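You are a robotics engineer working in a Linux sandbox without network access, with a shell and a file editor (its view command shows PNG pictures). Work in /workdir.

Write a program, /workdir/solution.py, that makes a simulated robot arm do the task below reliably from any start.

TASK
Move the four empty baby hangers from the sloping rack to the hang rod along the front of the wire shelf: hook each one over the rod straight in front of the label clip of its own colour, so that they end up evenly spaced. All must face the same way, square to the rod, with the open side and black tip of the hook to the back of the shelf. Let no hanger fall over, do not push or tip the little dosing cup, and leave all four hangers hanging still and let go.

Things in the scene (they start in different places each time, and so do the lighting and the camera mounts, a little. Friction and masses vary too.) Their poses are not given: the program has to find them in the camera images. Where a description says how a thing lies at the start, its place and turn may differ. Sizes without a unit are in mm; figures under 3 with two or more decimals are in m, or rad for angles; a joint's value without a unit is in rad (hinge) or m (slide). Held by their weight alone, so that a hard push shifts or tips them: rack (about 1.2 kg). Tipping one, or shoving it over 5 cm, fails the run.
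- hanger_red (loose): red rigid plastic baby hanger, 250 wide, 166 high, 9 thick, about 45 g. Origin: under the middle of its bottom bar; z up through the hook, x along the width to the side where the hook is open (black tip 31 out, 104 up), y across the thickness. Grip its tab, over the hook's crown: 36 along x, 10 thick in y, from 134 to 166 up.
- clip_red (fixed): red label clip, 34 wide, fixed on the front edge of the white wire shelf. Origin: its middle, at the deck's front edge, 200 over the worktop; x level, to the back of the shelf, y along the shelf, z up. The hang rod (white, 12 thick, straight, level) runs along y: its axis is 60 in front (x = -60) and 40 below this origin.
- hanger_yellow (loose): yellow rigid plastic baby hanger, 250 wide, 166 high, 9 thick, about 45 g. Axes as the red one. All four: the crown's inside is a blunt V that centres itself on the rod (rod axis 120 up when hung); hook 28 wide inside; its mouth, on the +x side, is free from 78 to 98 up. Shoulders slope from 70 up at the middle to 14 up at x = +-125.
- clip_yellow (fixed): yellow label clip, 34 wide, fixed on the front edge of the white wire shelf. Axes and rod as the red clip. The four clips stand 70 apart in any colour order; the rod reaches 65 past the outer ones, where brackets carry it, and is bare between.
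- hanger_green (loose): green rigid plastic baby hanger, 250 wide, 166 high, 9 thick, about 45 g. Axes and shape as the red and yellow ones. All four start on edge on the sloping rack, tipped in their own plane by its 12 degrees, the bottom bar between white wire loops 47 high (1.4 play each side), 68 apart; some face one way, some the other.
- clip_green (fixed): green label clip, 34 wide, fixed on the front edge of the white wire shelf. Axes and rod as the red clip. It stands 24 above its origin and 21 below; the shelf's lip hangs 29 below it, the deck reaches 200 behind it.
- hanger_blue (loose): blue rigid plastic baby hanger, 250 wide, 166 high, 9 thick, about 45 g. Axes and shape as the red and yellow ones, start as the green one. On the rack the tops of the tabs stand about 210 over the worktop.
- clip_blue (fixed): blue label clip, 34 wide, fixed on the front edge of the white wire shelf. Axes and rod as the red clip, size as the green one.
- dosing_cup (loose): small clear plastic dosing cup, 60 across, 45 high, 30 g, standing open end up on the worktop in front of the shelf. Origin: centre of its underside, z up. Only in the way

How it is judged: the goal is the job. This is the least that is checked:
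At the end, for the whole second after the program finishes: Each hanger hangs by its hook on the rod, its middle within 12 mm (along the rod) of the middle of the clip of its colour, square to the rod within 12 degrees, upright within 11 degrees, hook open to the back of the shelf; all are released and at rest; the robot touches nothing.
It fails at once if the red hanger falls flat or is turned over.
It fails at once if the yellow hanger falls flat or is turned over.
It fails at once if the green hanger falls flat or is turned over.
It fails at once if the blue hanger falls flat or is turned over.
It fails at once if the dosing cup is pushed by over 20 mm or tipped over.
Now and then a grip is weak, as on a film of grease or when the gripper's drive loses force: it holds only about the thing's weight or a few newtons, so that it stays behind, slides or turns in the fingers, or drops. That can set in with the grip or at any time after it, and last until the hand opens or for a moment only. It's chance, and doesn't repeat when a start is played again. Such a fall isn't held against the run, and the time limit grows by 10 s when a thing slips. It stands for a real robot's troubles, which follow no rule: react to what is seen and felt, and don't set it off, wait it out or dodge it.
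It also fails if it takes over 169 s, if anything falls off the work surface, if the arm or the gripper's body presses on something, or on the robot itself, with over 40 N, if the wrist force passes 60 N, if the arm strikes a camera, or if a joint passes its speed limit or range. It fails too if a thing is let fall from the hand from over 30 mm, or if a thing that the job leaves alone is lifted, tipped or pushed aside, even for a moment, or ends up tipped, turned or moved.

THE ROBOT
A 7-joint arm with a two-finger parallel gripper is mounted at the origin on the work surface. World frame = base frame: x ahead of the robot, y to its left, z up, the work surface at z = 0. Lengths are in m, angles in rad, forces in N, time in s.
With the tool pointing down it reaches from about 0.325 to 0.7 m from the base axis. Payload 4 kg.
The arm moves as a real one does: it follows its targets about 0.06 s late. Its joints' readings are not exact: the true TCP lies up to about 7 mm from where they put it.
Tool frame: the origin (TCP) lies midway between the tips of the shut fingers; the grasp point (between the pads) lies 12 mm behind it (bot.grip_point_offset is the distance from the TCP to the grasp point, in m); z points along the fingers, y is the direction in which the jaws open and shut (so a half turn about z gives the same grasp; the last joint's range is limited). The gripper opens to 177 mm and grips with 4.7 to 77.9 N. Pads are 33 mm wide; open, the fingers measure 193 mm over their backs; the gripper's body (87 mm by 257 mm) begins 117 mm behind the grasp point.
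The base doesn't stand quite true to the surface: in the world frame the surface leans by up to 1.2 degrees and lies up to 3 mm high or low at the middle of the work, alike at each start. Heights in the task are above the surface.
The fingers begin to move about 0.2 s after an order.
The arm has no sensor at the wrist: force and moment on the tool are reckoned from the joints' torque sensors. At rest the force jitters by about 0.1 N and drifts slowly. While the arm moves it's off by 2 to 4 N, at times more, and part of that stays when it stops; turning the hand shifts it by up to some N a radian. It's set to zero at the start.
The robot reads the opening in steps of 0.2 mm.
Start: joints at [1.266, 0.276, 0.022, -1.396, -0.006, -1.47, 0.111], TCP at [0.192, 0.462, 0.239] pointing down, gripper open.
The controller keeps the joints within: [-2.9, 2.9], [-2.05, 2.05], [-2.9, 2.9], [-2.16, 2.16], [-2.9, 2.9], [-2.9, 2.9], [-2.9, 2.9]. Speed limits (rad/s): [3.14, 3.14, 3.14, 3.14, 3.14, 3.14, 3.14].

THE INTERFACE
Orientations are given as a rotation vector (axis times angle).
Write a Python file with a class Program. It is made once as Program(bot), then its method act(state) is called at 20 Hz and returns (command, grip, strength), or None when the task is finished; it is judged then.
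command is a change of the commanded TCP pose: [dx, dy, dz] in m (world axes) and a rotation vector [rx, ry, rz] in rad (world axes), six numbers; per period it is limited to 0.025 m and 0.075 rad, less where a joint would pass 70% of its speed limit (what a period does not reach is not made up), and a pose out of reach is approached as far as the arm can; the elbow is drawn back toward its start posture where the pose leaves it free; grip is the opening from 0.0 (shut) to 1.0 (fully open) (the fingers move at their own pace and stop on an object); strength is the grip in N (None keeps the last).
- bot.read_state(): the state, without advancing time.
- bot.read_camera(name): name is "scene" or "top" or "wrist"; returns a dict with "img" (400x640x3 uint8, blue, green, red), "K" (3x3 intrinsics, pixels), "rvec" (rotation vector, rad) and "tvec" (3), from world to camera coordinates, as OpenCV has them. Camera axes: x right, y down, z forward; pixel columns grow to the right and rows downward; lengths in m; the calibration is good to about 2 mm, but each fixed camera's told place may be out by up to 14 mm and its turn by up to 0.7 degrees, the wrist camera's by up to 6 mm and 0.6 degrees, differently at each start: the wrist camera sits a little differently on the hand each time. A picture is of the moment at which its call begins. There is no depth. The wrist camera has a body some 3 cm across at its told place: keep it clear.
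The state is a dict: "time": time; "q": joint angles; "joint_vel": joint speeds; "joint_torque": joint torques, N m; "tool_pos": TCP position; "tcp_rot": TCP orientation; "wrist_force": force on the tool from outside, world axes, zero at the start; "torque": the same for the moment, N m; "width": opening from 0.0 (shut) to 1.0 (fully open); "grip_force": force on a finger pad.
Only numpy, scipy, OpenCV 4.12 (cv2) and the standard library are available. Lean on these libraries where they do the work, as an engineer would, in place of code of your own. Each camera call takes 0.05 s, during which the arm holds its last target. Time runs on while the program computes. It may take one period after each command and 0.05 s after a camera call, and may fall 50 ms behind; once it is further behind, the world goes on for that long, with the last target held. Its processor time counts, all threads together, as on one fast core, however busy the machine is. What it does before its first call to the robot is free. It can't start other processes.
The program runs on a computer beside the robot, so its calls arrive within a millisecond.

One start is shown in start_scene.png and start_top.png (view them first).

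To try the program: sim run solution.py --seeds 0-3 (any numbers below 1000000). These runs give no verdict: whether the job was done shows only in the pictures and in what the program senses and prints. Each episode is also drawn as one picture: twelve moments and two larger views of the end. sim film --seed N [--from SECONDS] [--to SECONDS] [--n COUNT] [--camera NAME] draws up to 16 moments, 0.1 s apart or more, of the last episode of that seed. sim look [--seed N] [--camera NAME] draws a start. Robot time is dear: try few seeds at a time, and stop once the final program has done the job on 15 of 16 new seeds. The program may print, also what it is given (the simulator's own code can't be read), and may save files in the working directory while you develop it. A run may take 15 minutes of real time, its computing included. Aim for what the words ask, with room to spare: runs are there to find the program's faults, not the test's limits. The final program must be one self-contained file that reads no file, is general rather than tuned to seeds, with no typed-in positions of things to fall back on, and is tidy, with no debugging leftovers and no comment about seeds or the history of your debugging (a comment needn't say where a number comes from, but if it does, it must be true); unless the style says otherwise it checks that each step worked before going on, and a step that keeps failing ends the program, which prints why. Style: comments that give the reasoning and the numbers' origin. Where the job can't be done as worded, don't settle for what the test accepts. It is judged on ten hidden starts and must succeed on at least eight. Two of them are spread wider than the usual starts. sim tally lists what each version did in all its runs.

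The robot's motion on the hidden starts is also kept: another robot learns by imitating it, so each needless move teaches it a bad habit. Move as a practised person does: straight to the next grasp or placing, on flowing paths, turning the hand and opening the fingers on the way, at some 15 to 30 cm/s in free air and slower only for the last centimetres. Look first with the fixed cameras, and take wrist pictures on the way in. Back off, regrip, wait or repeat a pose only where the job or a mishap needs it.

View /workdir/start_scene.png

View /workdir/start_top.png

```bash
cd /workdir; ls -la; sim --help; sim run --help; sim look --help; sim film --help; nproc; python3 -c "import cv2,scipy,numpy;print(cv2.__version__,scipy.__version__,numpy.__version__)"
```

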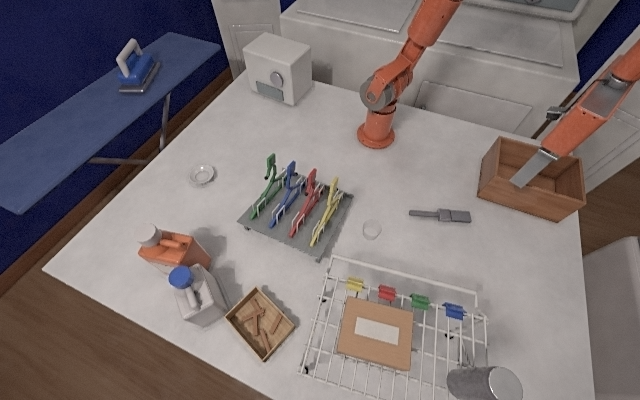

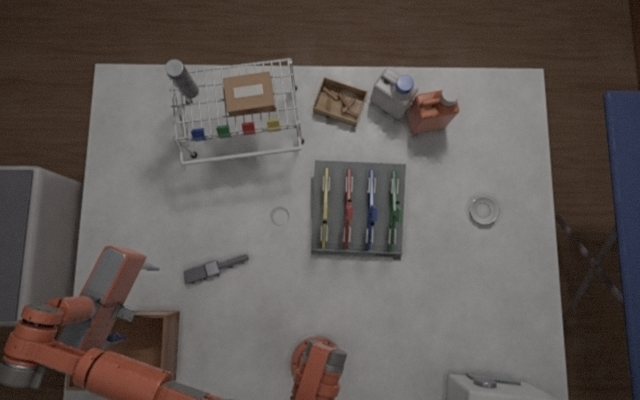

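```text
total 676
drwxr-xr-x  3 agent agent   4096 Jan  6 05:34 .
drwxr-xr-x 23 root  root    4096 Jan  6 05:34 ..
drwxr-xr-x  2 agent agent   4096 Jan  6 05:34 pics
-rw-r--r--  1 agent agent 362027 Jan  1  1970 start_scene.png
-rw-r--r--  1 agent agent 313454 Jan  1  1970 start_top.png
usage: sim [-h] {run,look,film,tally} ...

positional arguments:
  {run,look,film,tally}

options:
  -h, --help            show this help message and exit
usage: sim run [-h] [--seeds SEEDS] [--film] program

positional arguments:
  program

options:
  -h, --help     show this help message and exit
  --seeds SEEDS
  --film
usage: sim look [-h] [--seed SEED] [--camera CAMERA]

options:
  -h, --help       show this help message and exit
  --seed SEED
  --camera CAMERA
usage: sim film [-h] [--seed SEED] [--from START] [--to STOP] [--n N]
                [--camera CAMERA]

options:
  -h, --help       show this help message and exit
  --seed SEED
  --from START
  --to STOP
  --n N
  --camera CAMERA
4
4.12.0 1.16.1 2.3.5
```

```bash
cd /workdir; for s in 0 1 2 3 4 5; do sim look --seed $s; done; sim look --seed 0 --camera wrist; ls pics
```

```text
picture: /workdir/pics/look_1.png
picture: /workdir/pics/look_2.png
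picture: /workdir/pics/look_3.png
picture: /workdir/pics/look_4.png
picture: /workdir/pics/look_5.png
picture: /workdir/pics/look_6.png
picture: /workdir/pics/look_7.png
look_1.png
look_2.png
look_3.png
look_4.png
look_5.png
look_6.png
look_7.png
```

```bash
cd /workdir; python3 -c "
import cv2,numpy as np
I=[cv2.imread(f'pics/look_{i}.png') for i in range(1,8)]
print([i.shape for i in I])
cv2.imwrite('m.png',np.vstack([np.hstack(I[0:2]),np.hstack(I[2:4]),np.hstack(I[4:6])]))
"
```

View /workdir/m.png

View /workdir/pics/look_7.png

```text
[(400, 640, 3), (400, 640, 3), (400, 640, 3), (400, 640, 3), (400, 640, 3), (400, 640, 3), (400, 640, 3)]
```

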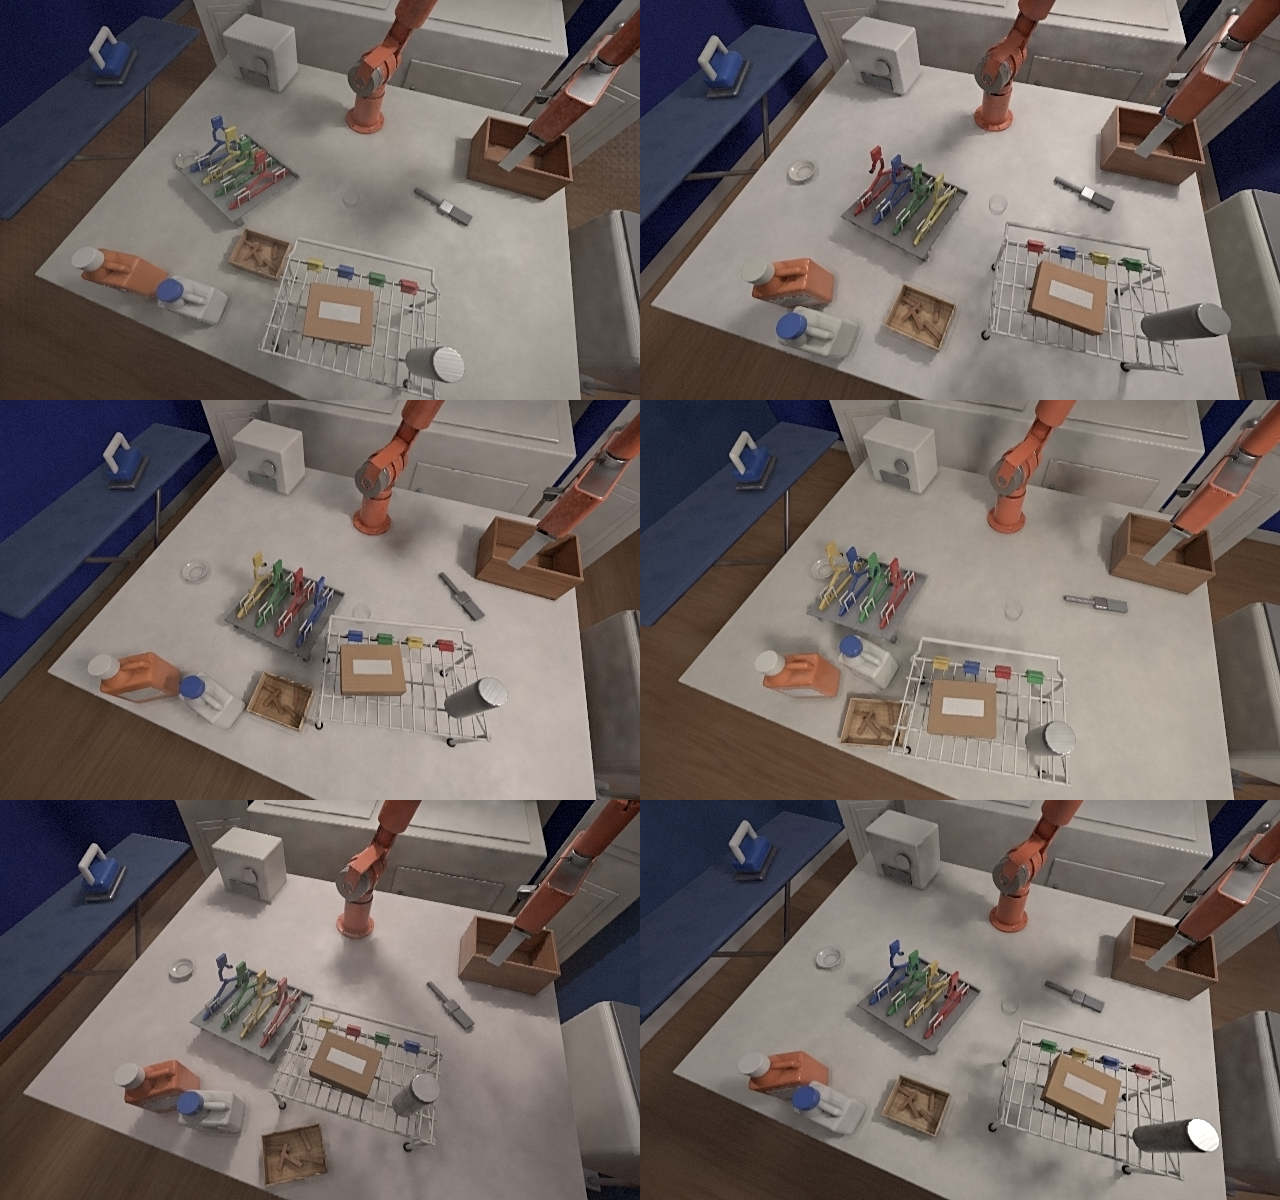

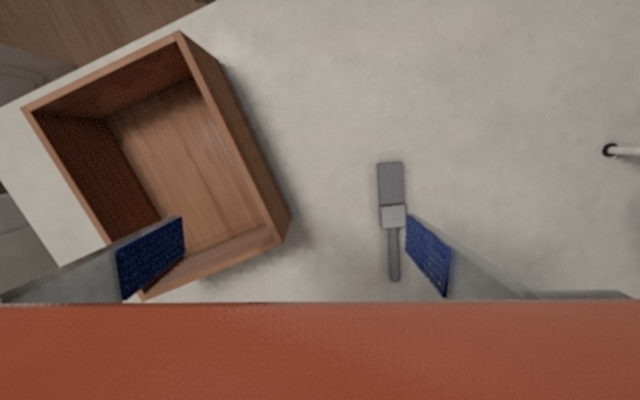

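```bash
cd /workdir; mkdir -p data; cat > probe0.py <<'E'
import numpy as np,pickle,os,time
class Program:
    def __init__(s,bot): s.bot=bot
    def act(s,st):
        d={n:s.bot.read_camera(n) for n in('scene','top','wrist')}; d['st']=st
        k=len(os.listdir('/workdir/data'))
        pickle.dump(d,open(f'/workdir/data/s_{time.time():.3f}.pkl','wb'))
        np.set_printoptions(precision=4,suppress=True)
        print(st,s.bot.grip_point_offset,[a for a in dir(s.bot) if a[0]!='_'])
        for n in('scene','top','wrist'): print(n,{k:v for k,v in d[n].items() if k!='img'})
        return None
E
sim run probe0.py --seeds 0; ls data
```

```text
seed 0: ran (1.45 s)
  peaks (forces smoothed over 0.04 s; joint_speed as a share of its limit): {'wrist_N': 0.6, 'joint_speed': 0.0}
  printed:
    {'time': 0.0, 'q': array([ 1.2658,  0.2798,  0.0261, -1.4   , -0.004 , -1.4677,  0.1122]), 'joint_vel': array([-0.0026,  0.0031, -0.0018, -0.0046,  0.0027,  0.0045,  0.0001]), 'joint_torque': array([  0.0767, -21.7694,  -0.9394,  11.5365,  -1.0116,  -0.1173,
             0.0151]), 'tool_pos': array([0.1894, 0.462 , 0.2349]), 'tcp_rot': array([ 2.6102,  1.7459, -0.0102]), 'wrist_force': array([0., 0., 0.]), 'torque': array([-0.0019, -0.0012, -0.0029]), 'grip_force': 0.0, 'width': 0.9998647125140925} 0.0115 ['MotionError', 'grip_point_offset', 'read_camera', 'read_state']
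    scene {'K': array([[272.9747,   0.    , 319.4873],
           [  0.    , 272.9747, 201.7983],
           [  0.    ,   0.    ,   1.    ]]), 'rvec': array([ 1.5884,  2.2821, -0.5727]), 'tvec': array([ 0.1781, -0.3233,  1.1247])}
    top {'K': array([[448.5663,   0.    , 323.4906],
           [  0.    , 448.5663, 197.309 ],
           [  0.    ,   0.    ,   1.    ]]), 'rvec': array([ 2.1135, -2.1425,  0.177 ]), 'tvec': array([-0.0241,  0.5175,  1.3451])}
    wrist {'K': array([[285.9156,   0.    , 320.5858],
           [  0.    , 285.9156, 201.2005],
           [  0.    ,   0.    ,   1.    ]]), 'rvec': array([-2.8817,  0.5708,  0.0642]), 'tvec': array([-0.0205,  0.4615,  0.5662])}
1 run
s_1799213747.830.pkl
```

```bash
cd /workdir; mv data/s_*.pkl data/seed0.pkl; for s in 1 2 3 4 5 6 7 8 9 10 11; do sim run probe0.py --seeds $s >/dev/null; mv data/s_*.pkl data/seed$s.pkl; done
cat > t.py <<'E'
import pickle,numpy as np,cv2
from scipy.spatial.transform import Rotation as R
np.set_printoptions(precision=4,suppress=True)
T=[]
for s in range(12):
    d=pickle.load(open(f'data/seed{s}.pkl','rb'))
    st=d['st'];Rt=R.from_rotvec(st['tcp_rot']).as_matrix()
    o=[]
    for n in('scene','top','wrist'):
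        Rc=R.from_rotvec(d[n]['rvec']).as_matrix();C=-Rc.T@d[n]['tvec'];o.append(C)
    print(s,o[0],o[1],Rt.T@(C-st['tool_pos']),R.from_matrix(Rt.T@Rc.T).as_rotvec(),st['tool_pos'],d['wrist']['K'][0])
    T.append(d['top']['img'][20:330,100:580])
print(Rt.T@Rc.T)
cv2.imwrite('m.png',np.vstack([np.hstack(T[i:i+3]) for i in range(0,12,3)]))
d=pickle.load(open(f'data/seed1.pkl','rb'))
cv2.imwrite('m2.png',np.vstack([cv2.resize(d['top']['img'][90:290,130:450],None,fx=4,fy=4,interpolation=cv2.INTER_CUBIC),cv2.resize(d['scene']['img'][120:320,190:510],None,fx=4,fy=4,interpolation=cv2.INTER_CUBIC)]))
E
python3 t.py
```

View /workdir/m.png

View /workdir/m2.png

```text
0 [0.8435 0.1014 0.8243] [ 0.2782 -0.039   1.4137] [ 0.0677  0.0225 -0.2243] [-0.1579 -0.1589  1.5646] [0.1894 0.462  0.2349] [285.9156   0.     320.5858]
1 [0.8499 0.0827 0.7781] [ 0.2508 -0.0255  1.4285] [ 0.0677  0.0225 -0.2243] [-0.1579 -0.1589  1.5647] [0.1894 0.462  0.2349] [285.9156   0.     320.5858]
2 [0.8603 0.1142 0.8023] [ 0.2692 -0.0125  1.4429] [ 0.0677  0.0225 -0.2243] [-0.1579 -0.1589  1.5647] [0.1894 0.462  0.2349] [285.9156   0.     320.5858]
3 [0.8621 0.1005 0.8041] [ 0.2813 -0.0288  1.442 ] [ 0.0677  0.0225 -0.2243] [-0.1579 -0.1589  1.5647] [0.1894 0.462  0.2349] [285.9156   0.     320.5858]
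4 [0.8588 0.1231 0.8107] [ 0.2535 -0.0398  1.4282] [ 0.0677  0.0225 -0.2243] [-0.1579 -0.1589  1.5647] [0.1894 0.462  0.2349] [285.9156   0.     320.5858]
5 [0.8537 0.0944 0.8068] [ 0.2649 -0.0162  1.4185] [ 0.0677  0.0225 -0.2243] [-0.1579 -0.1589  1.5647] [0.1894 0.462  0.2349] [285.9156   0.     320.5858]
6 [0.8471 0.1024 0.8157] [ 0.2885 -0.0403  1.4265] [ 0.0677  0.0225 -0.2243] [-0.1579 -0.1589  1.5646] [0.1895 0.462  0.2349] [285.9156   0.     320.5858]
7 [0.8358 0.0912 0.7801] [ 0.2456 -0.039   1.4144] [ 0.0677  0.0225 -0.2243] [-0.1579 -0.1589  1.5647] [0.1894 0.462  0.2349] [285.9156   0.     320.5858]
8 [0.8816 0.1058 0.7798] [ 0.2867 -0.0235  1.4312] [ 0.0677  0.0225 -0.2243] [-0.1579 -0.1589  1.5646] [0.1895 0.462  0.2349] [285.9156   0.     320.5858]
9 [0.8463 0.113  0.7933] [ 0.2703 -0.0244  1.4372] [ 0.0677  0.0225 -0.2243] [-0.1579 -0.159   1.5647] [0.1894 0.462  0.2349] [285.9156   0.     320.5858]
10 [0.8466 0.1137 0.8064] [ 0.2923 -0.0427  1.4404] [ 0.0677  0.0225 -0.2243] [-0.1579 -0.1589  1.5647] [0.1894 0.462  0.2349] [285.9156   0.     320.5858]
11 [0.8368 0.1201 0.8034] [ 0.2575 -0.0365  1.4422] [ 0.0677  0.0225 -0.2243] [-0.1579 -0.1589  1.5647] [0.1894 0.462  0.2349] [285.9156   0.     320.5858]
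[[ 0.0003 -0.9797 -0.2004]
 [ 1.      0.0004 -0.0006]
 [ 0.0007 -0.2004  0.9797]]
```

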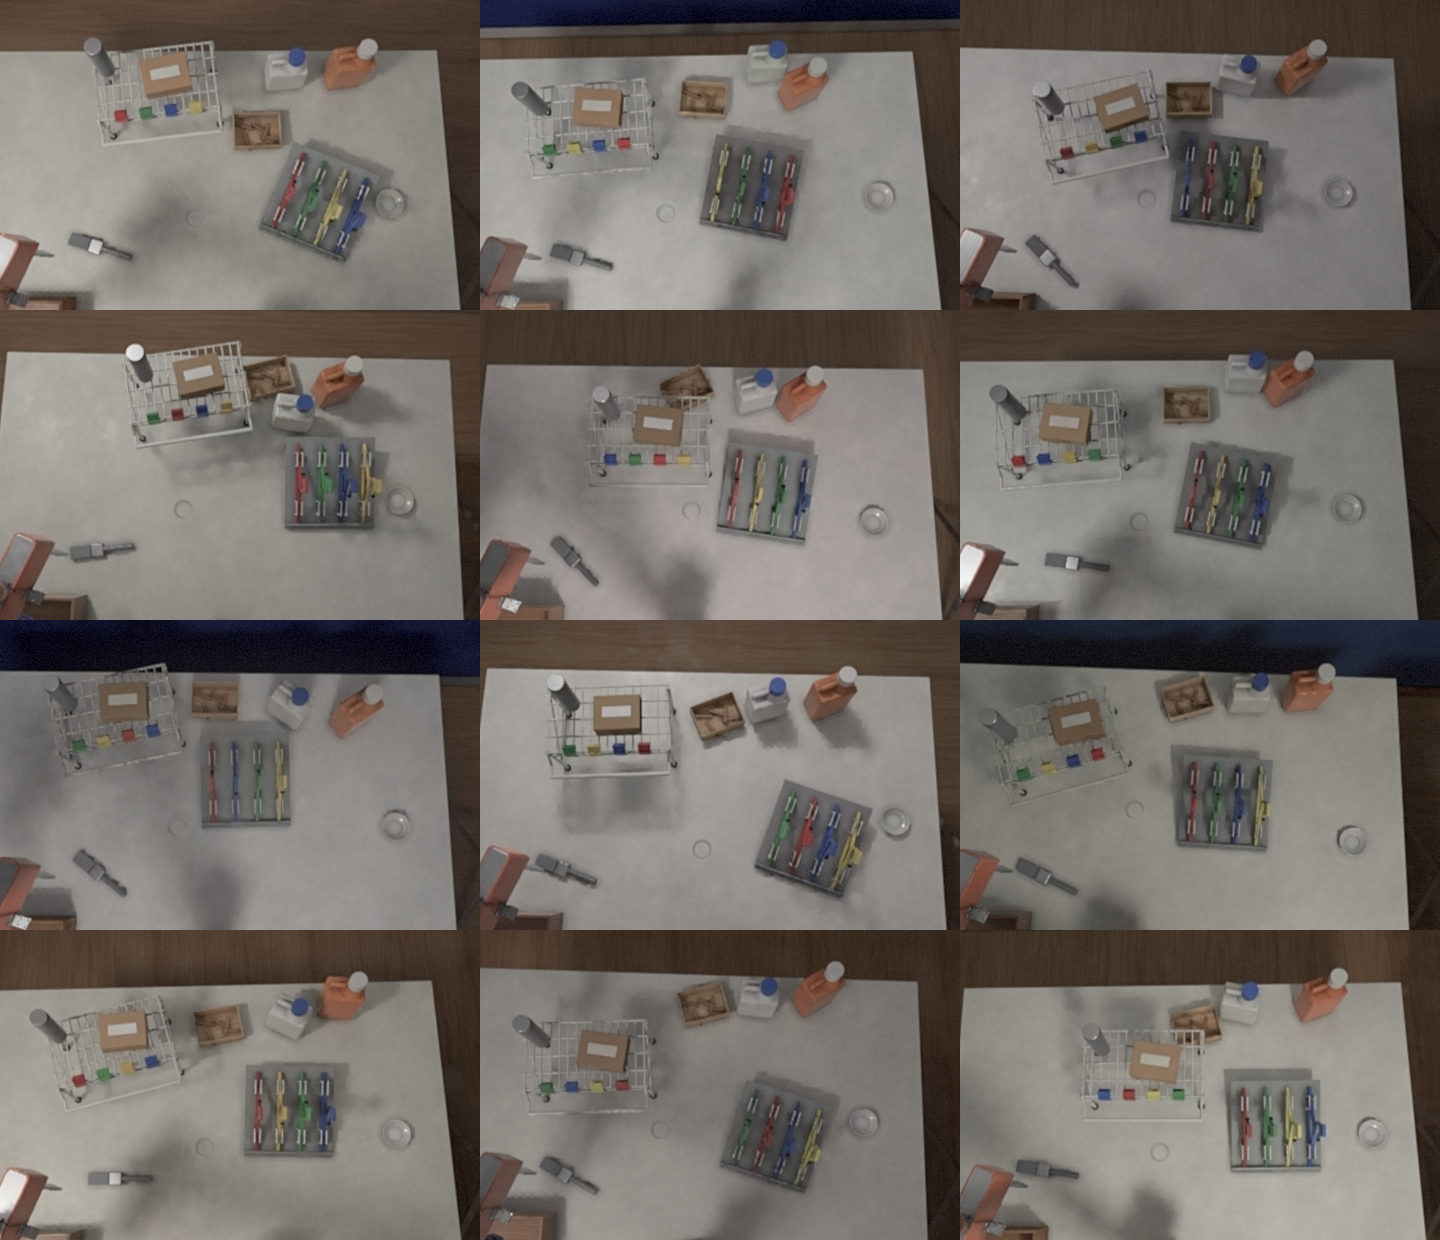

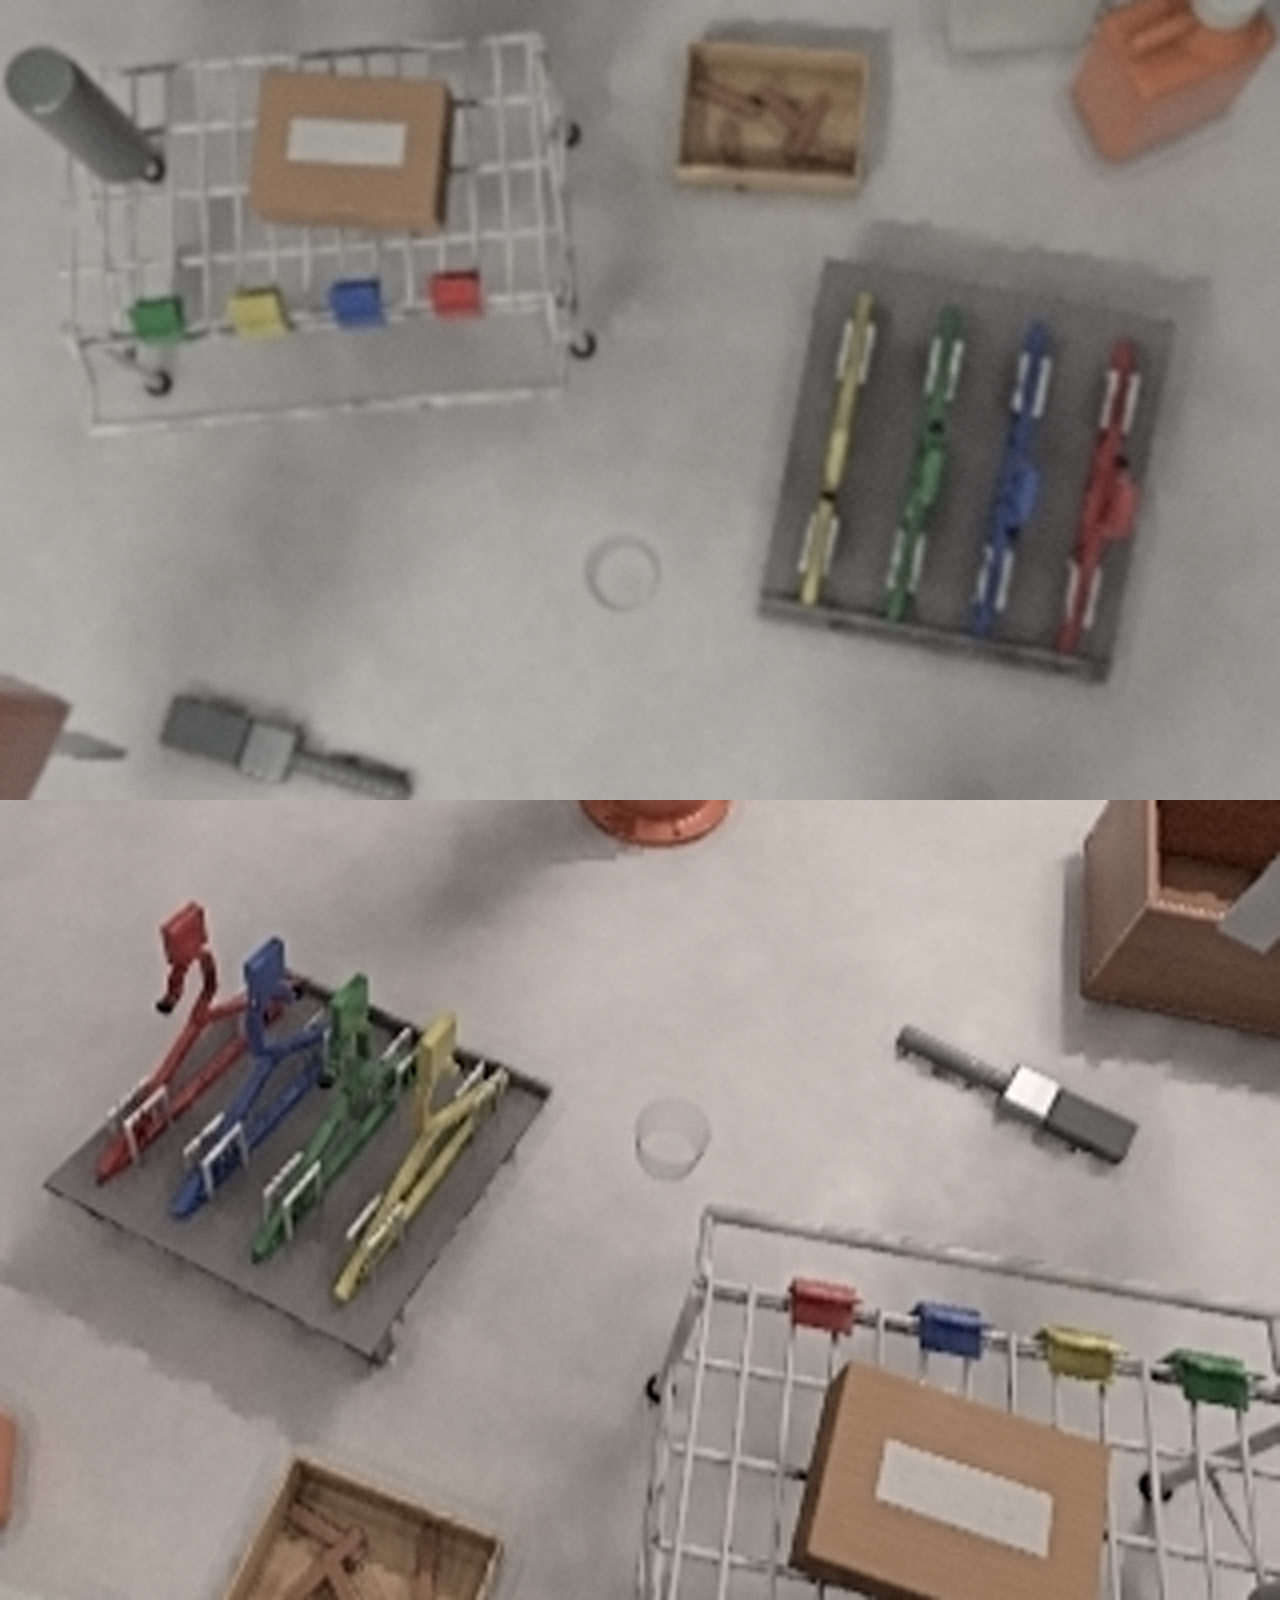

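```bash
cd /workdir; cat > t.py <<'E'
import pickle,numpy as np,cv2
from scipy.spatial.transform import Rotation as R
np.set_printoptions(precision=3,suppress=True)
d=pickle.load(open(f'data/seed1.pkl','rb'))
def P(c): return c['K']@np.c_[R.from_rotvec(c['rvec']).as_matrix(),c['tvec']]
def tri(a,b):
    a=np.array(a)/4+[130,90]-.375;b=(np.array(b)-[0,800])/4+[190,120]-.375
    X=cv2.triangulatePoints(P(d['top']),P(d['scene']),a[:,None],b[:,None])[:,0];return X[:3]/X[3]
print('red clip',tri((455,292),(823,1305)),'green clip',tri((158,320),(1210,1378)))
print('red tab',tri((1122,505),(185,930)),'yel tab',tri((838,455),(438,1040)))
print('red far',tri((1125,345),(103,1175)),'yel far',tri((865,297),(342,1298)),'yel near',tri((810,600),(503,1075)))
print('cyl',tri((40,80),((1212-640-190)*4,800+(320-120)*4)))
E
python3 t.py
```

```text
red clip [0.585 0.216 0.182] green clip [0.569 0.432 0.178]
red tab [ 0.424 -0.254  0.174] yel tab [ 0.464 -0.056  0.172]
red far [ 0.569 -0.286  0.051] yel far [ 0.612 -0.084  0.049] yel near [ 0.376 -0.034  0.004]
cyl [0.695 0.465 0.322]
```

```bash
cd /workdir; cat > probe1.py <<'E'
import numpy as np,pickle
from scipy.spatial.transform import Rotation as R
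np.set_printoptions(precision=3,suppress=True)
def down(yaw,tilt=0,roll=0): return R.from_euler('z',yaw,degrees=True)*R.from_euler('y',tilt,degrees=True)*R.from_euler('x',180+roll,degrees=True)
class Program:
    def __init__(s,bot):
        s.bot=bot;s.log=[];s.pics=[];s.g=s.run();s.grip=1.
    def act(s,st):
        s.st=st;s.log.append(st)
        return next(s.g,None)
    def go(s,p,r,T,grip=None):
        if grip is not None:s.grip=grip
        p0,r0=s.p,s.r;n=int(T*20);w=(r*r0.inv()).as_rotvec()
        for k in range(1,n+1):
            u=k/n;u=u*u*(3-2*u);pn=p0+u*(np.array(p)-p0);rn=R.from_rotvec(w*u)*r0
            c=np.r_[pn-s.p,(rn*s.r.inv()).as_rotvec()];s.p,s.r=pn,rn
            yield c,s.grip,20
        for k in range(5): yield np.zeros(6),s.grip,20
        s.pics.append((s.bot.read_state(),s.bot.read_camera('wrist')))
        print(len(s.pics)-1,s.st['time'],s.st['q'],(s.st['tool_pos']-s.p)*1e3,np.degrees((R.from_rotvec(s.st['tcp_rot'])*s.r.inv()).as_rotvec()),s.st['wrist_force'])
    def run(s):
        s.p=s.st['tool_pos'].copy();s.r=R.from_rotvec(s.st['tcp_rot'])
        yield from s.go([.39,.32,.33],down(5),1.6)
        yield from s.go([.50,.32,.23],down(5),1.0,.25)
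        yield from s.go([.42,.12,.30],down(-10,0,-35),1.5)
        yield from s.go([.42,.07,.20],down(-10,0,-50),1.0,.8)
        yield from s.go([.42,-.03,.33],down(-10,-12),1.5,.25)
        yield from s.go([.45,-.06,.25],down(-10,-12),.8)
        yield from s.go([.45,-.06,.33],down(80,0),1.7,.06)
        yield from s.go([.45,-.06,.33],down(150,0),1.4,0)
        yield from s.go([.45,-.06,.33],down(172,0),1.,.25)
        yield from s.go([.45,-.06,.33],down(190,0),1.)
        yield from s.go([.45,-.06,.33],down(190,0),1.)
        pickle.dump((s.log,s.pics),open('/workdir/data/p1.pkl','wb'))
E
sim run probe1.py --seeds 1; python3 -c "
import pickle,cv2,numpy as np
l,p=pickle.load(open('data/p1.pkl','rb'))
I=[c['img'] for s,c in p][:10]
cv2.imwrite('m.png',np.vstack([np.hstack(I[i:i+2]) for i in range(0,10,2)]))"
```

View /workdir/m.png

```text
seed 1: ran (18.1 s)
  peaks (forces smoothed over 0.04 s; joint_speed as a share of its limit): {'wrist_N': 1.73, 'joint_speed': 0.71}
  printed:
    0 1.85 [ 0.887  0.327 -0.145 -1.086  0.042 -1.729  0.672] [2.43  0.966 3.389] [-0.068 -0.321 -0.149] [-4.142  0.509 -1.251]
    1 3.15 [ 0.688  0.516 -0.051 -1.068  0.02  -1.556  0.557] [2.685 0.549 2.567] [-0.159 -0.308 -0.025] [-2.252  2.269 -0.708]
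    2 4.95 [ 0.814  0.477 -0.15  -1.196 -0.355 -1.924  0.793] [ 2.337 -0.259  3.97 ] [-0.24  -0.383  0.1  ] [-1.826  2.842  1.082]
    3 6.25 [ 0.836  0.629 -0.163 -1.436 -0.456 -1.77   0.915] [ 2.523 -0.439  3.821] [-0.241 -0.326  0.176] [-3.49   4.444  0.3  ]
    4 8.05 [ 0.448 -0.043 -0.31  -1.538 -0.083 -1.444  0.317] [ 1.258 -1.371  2.708] [-0.253 -0.147 -0.227] [-3.975  0.757 -0.012]
    5 9.15 [ 0.295  0.038 -0.276 -1.673 -0.034 -1.221  0.203] [2.838 0.749 3.254] [-0.14  -0.282 -0.033] [-2.657 -0.696  0.78 ]
    6 11.15 [ 0.016  0.186 -0.047 -1.259  0.015 -1.693 -1.426] [2.281 0.193 3.422] [ 0.355 -0.228  0.091] [ 2.034  1.77  -2.642]
    7 12.85 [-0.084  0.175  0.079 -1.268 -0.008 -1.701 -2.623] [ 4.138 -0.258  3.467] [ 0.32   0.113 -0.089] [ 1.408  6.141 -0.047]
    8 14.15 [-0.698  0.09   0.789 -1.384 -0.059 -1.701 -2.899] [ 1.594 -1.744  3.621] [ 0.242  0.405 -1.25 ] [ 1.149  5.201 -0.307]
    9 15.45 [-1.566  0.185  1.947 -1.478 -0.167 -1.733 -2.899] [3.752 0.629 3.948] [ 0.254  0.331 -3.293] [ 0.79   5.812 -1.218]
    10 16.75 [-1.566  0.186  1.947 -1.478 -0.168 -1.734 -2.898] [3.6   0.503 3.931] [ 0.282  0.353 -3.298] [-1.754  5.983 -0.808]
seed 1 drawn, picture: /workdir/pics/film_13_1.png
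1 run
```

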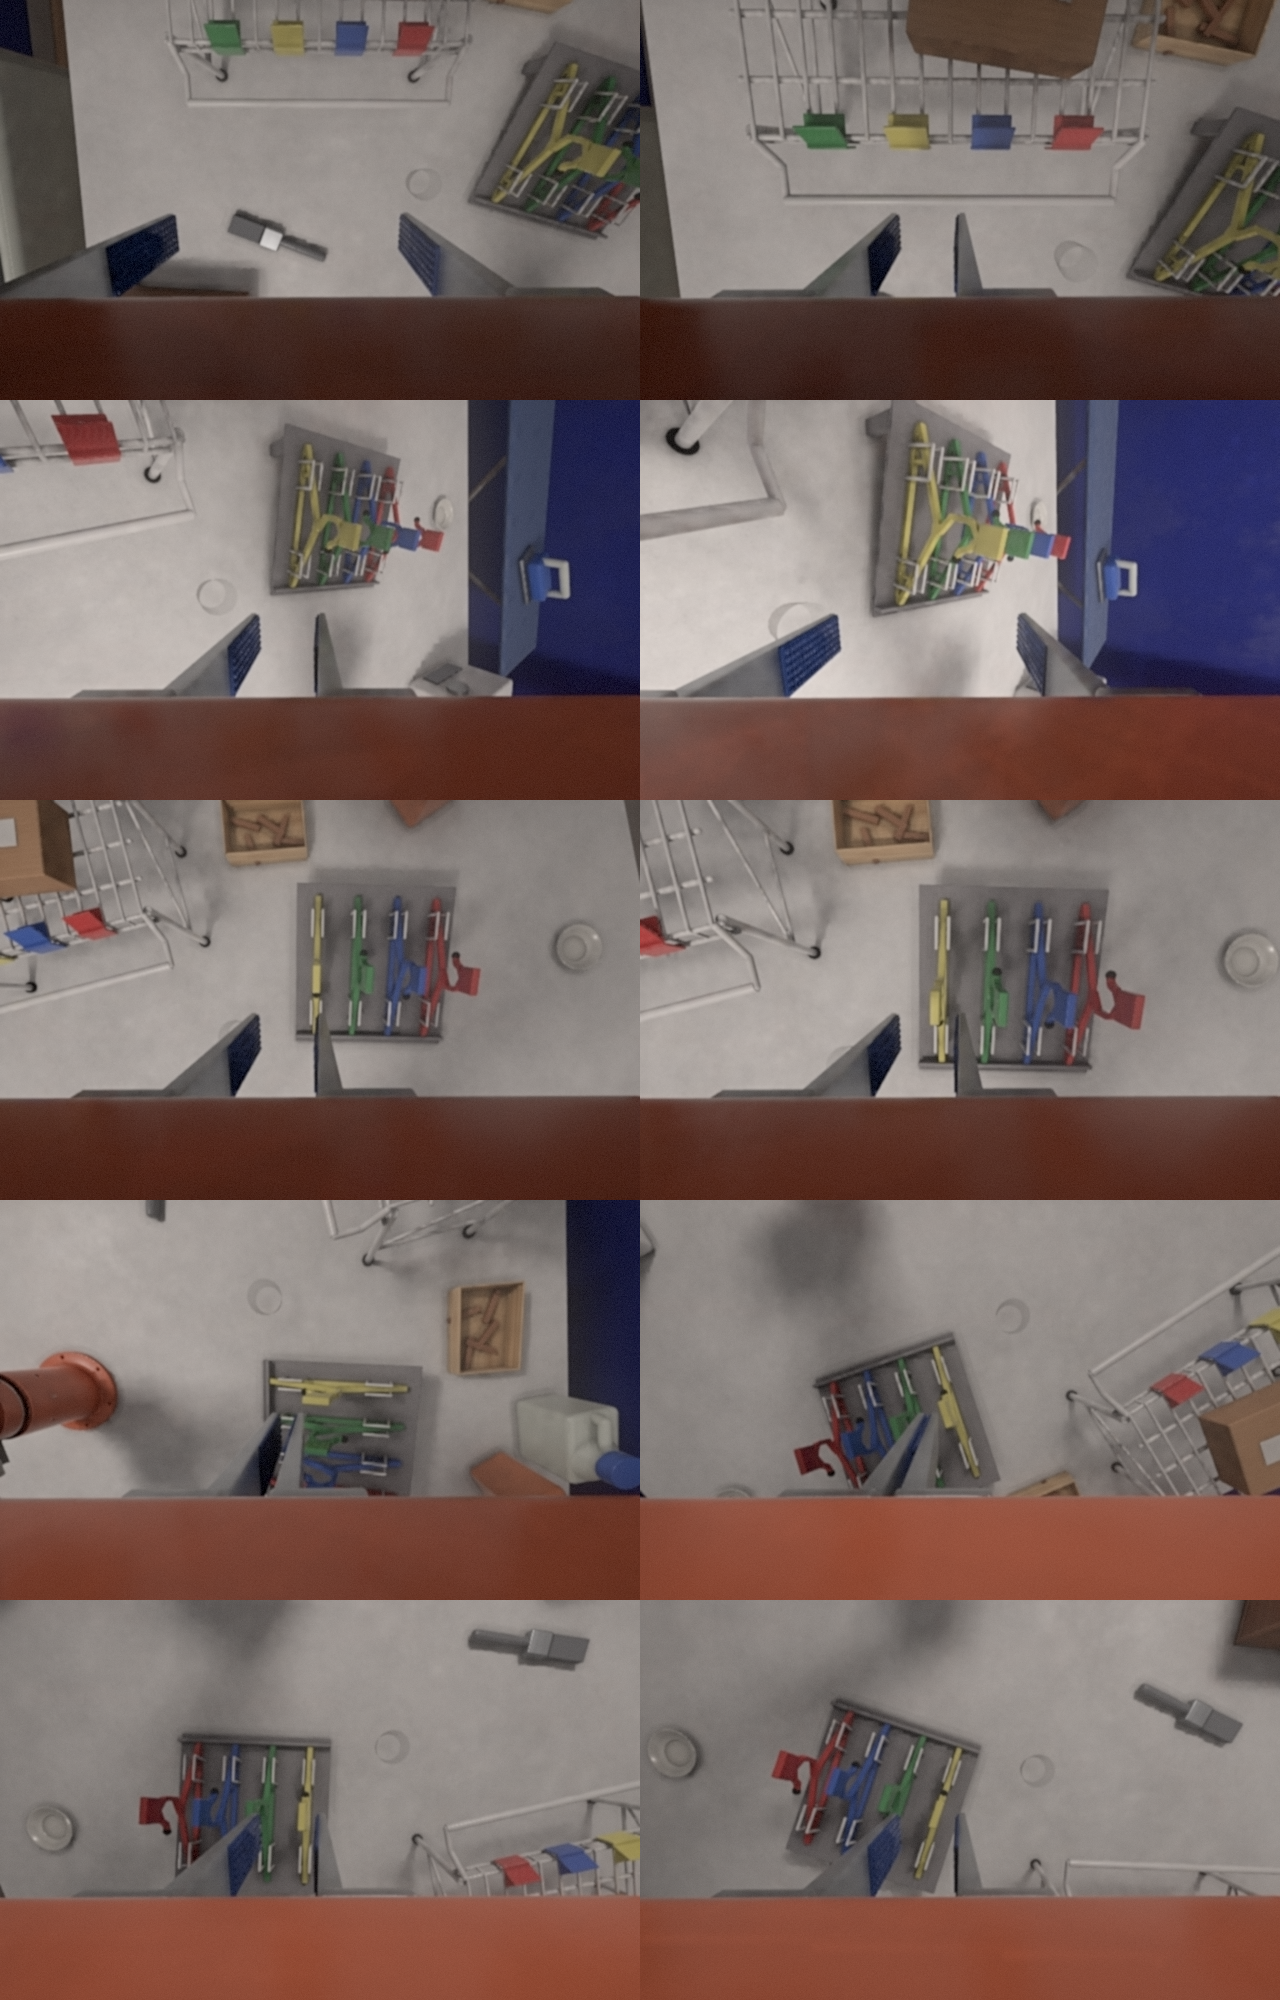

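```bash
cd /workdir; python3 -c "
import pickle,cv2,numpy as np
l,p=pickle.load(open('data/p1.pkl','rb'))
def z(i,x,y,w=130,h=100,f=6): return cv2.resize(p[i][1]['img'][y:y+h,x:x+w],None,fx=f,fy=f,interpolation=cv2.INTER_CUBIC)
cv2.imwrite('m.png',np.vstack([np.hstack([z(3,250,90),z(5,400,140)]),np.hstack([z(2,20,0),z(1,140,100)]),np.hstack([z(1,210,200),z(3,120,200)])]))"
```

View /workdir/m.png

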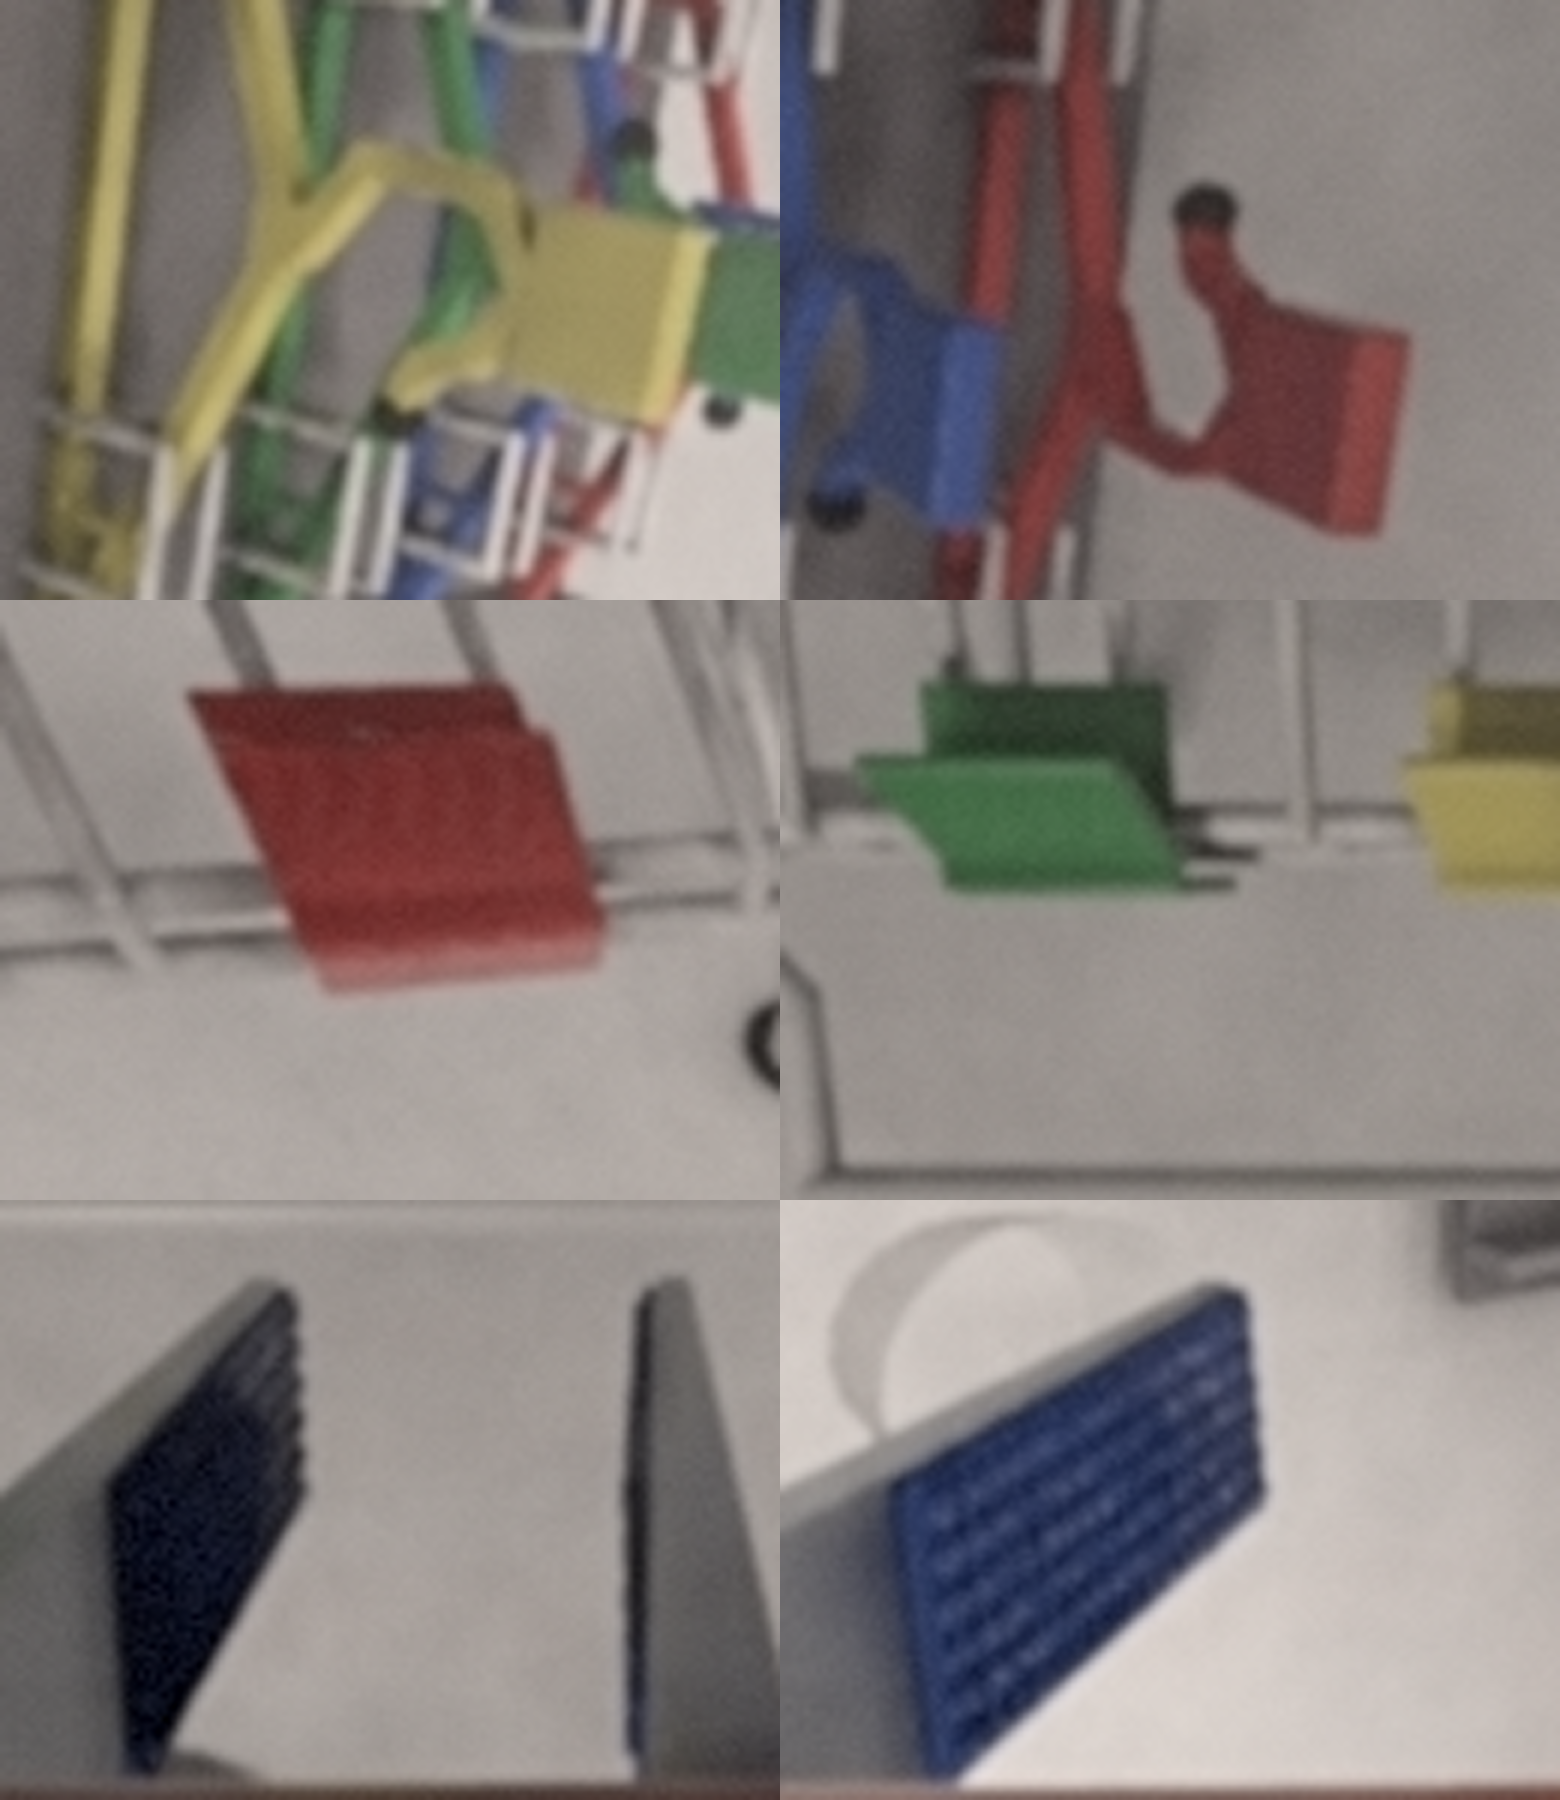

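```bash
cd /workdir; cat > t.py <<'E'
import pickle,numpy as np,cv2
import collections
out=np.zeros((3,256,360,3),np.uint8)
for s in range(12):
    d=pickle.load(open(f'data/seed{s}.pkl','rb'))
    for j,n in enumerate(('scene','top','wrist')):
        im=d[n]['img']
        if n=='top': im=im[80:280,120:520]
        if n=='scene': im=im[110:330,170:540]
        h=cv2.cvtColor(im,cv2.COLOR_BGR2HSV_FULL).reshape(-1,3)
        out[j][255-h[:,1],((h[:,0].astype(int)+30)%256*360//256)]=im.reshape(-1,3)
    print(s,[np.median(d[n]['img'][150:250,250:400].reshape(-1,3),0) for n in('scene','top','wrist')])
cv2.imwrite('m.png',cv2.resize(np.vstack(out),None,fx=3,fy=1.5,interpolation=cv2.INTER_NEAREST))
I=[pickle.load(open(f'data/seed{s}.pkl','rb'))['wrist']['img'][190:320] for s in range(12)]
cv2.imwrite('m2.png',np.vstack([np.hstack(I[i:i+2]) for i in range(0,12,2)]))
E
python3 t.py
```

View /workdir/m.png

View /workdir/m2.png

```text
0 [array([126., 133., 138.]), array([135., 142., 146.]), array([133., 140., 146.])]
1 [array([153., 159., 167.]), array([125., 129., 132.]), array([128., 131., 142.])]
2 [array([134., 141., 152.]), array([79., 82., 84.]), array([142., 148., 155.])]
3 [array([148., 158., 168.]), array([139., 145., 148.]), array([134., 142., 150.])]
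4 [array([132., 138., 151.]), array([127., 133., 139.]), array([157., 158., 170.])]
5 [array([118., 126., 134.]), array([103., 108., 110.]), array([147., 155., 161.])]
6 [array([141., 148., 157.]), array([109., 113., 116.]), array([143., 148., 162.])]
7 [array([141., 148., 157.]), array([148., 153., 156.]), array([150., 157., 162.])]
8 [array([154., 165., 171.]), array([ 97., 100., 100.]), array([148., 157., 162.])]
9 [array([141., 152., 162.]), array([129. , 137.5, 142. ]), array([135., 148., 155.])]
10 [array([145., 153., 160.]), array([113., 118., 121.]), array([121., 128., 143.])]
11 [array([147., 156., 167.]), array([145., 153., 156.]), array([132., 140., 147.])]
```

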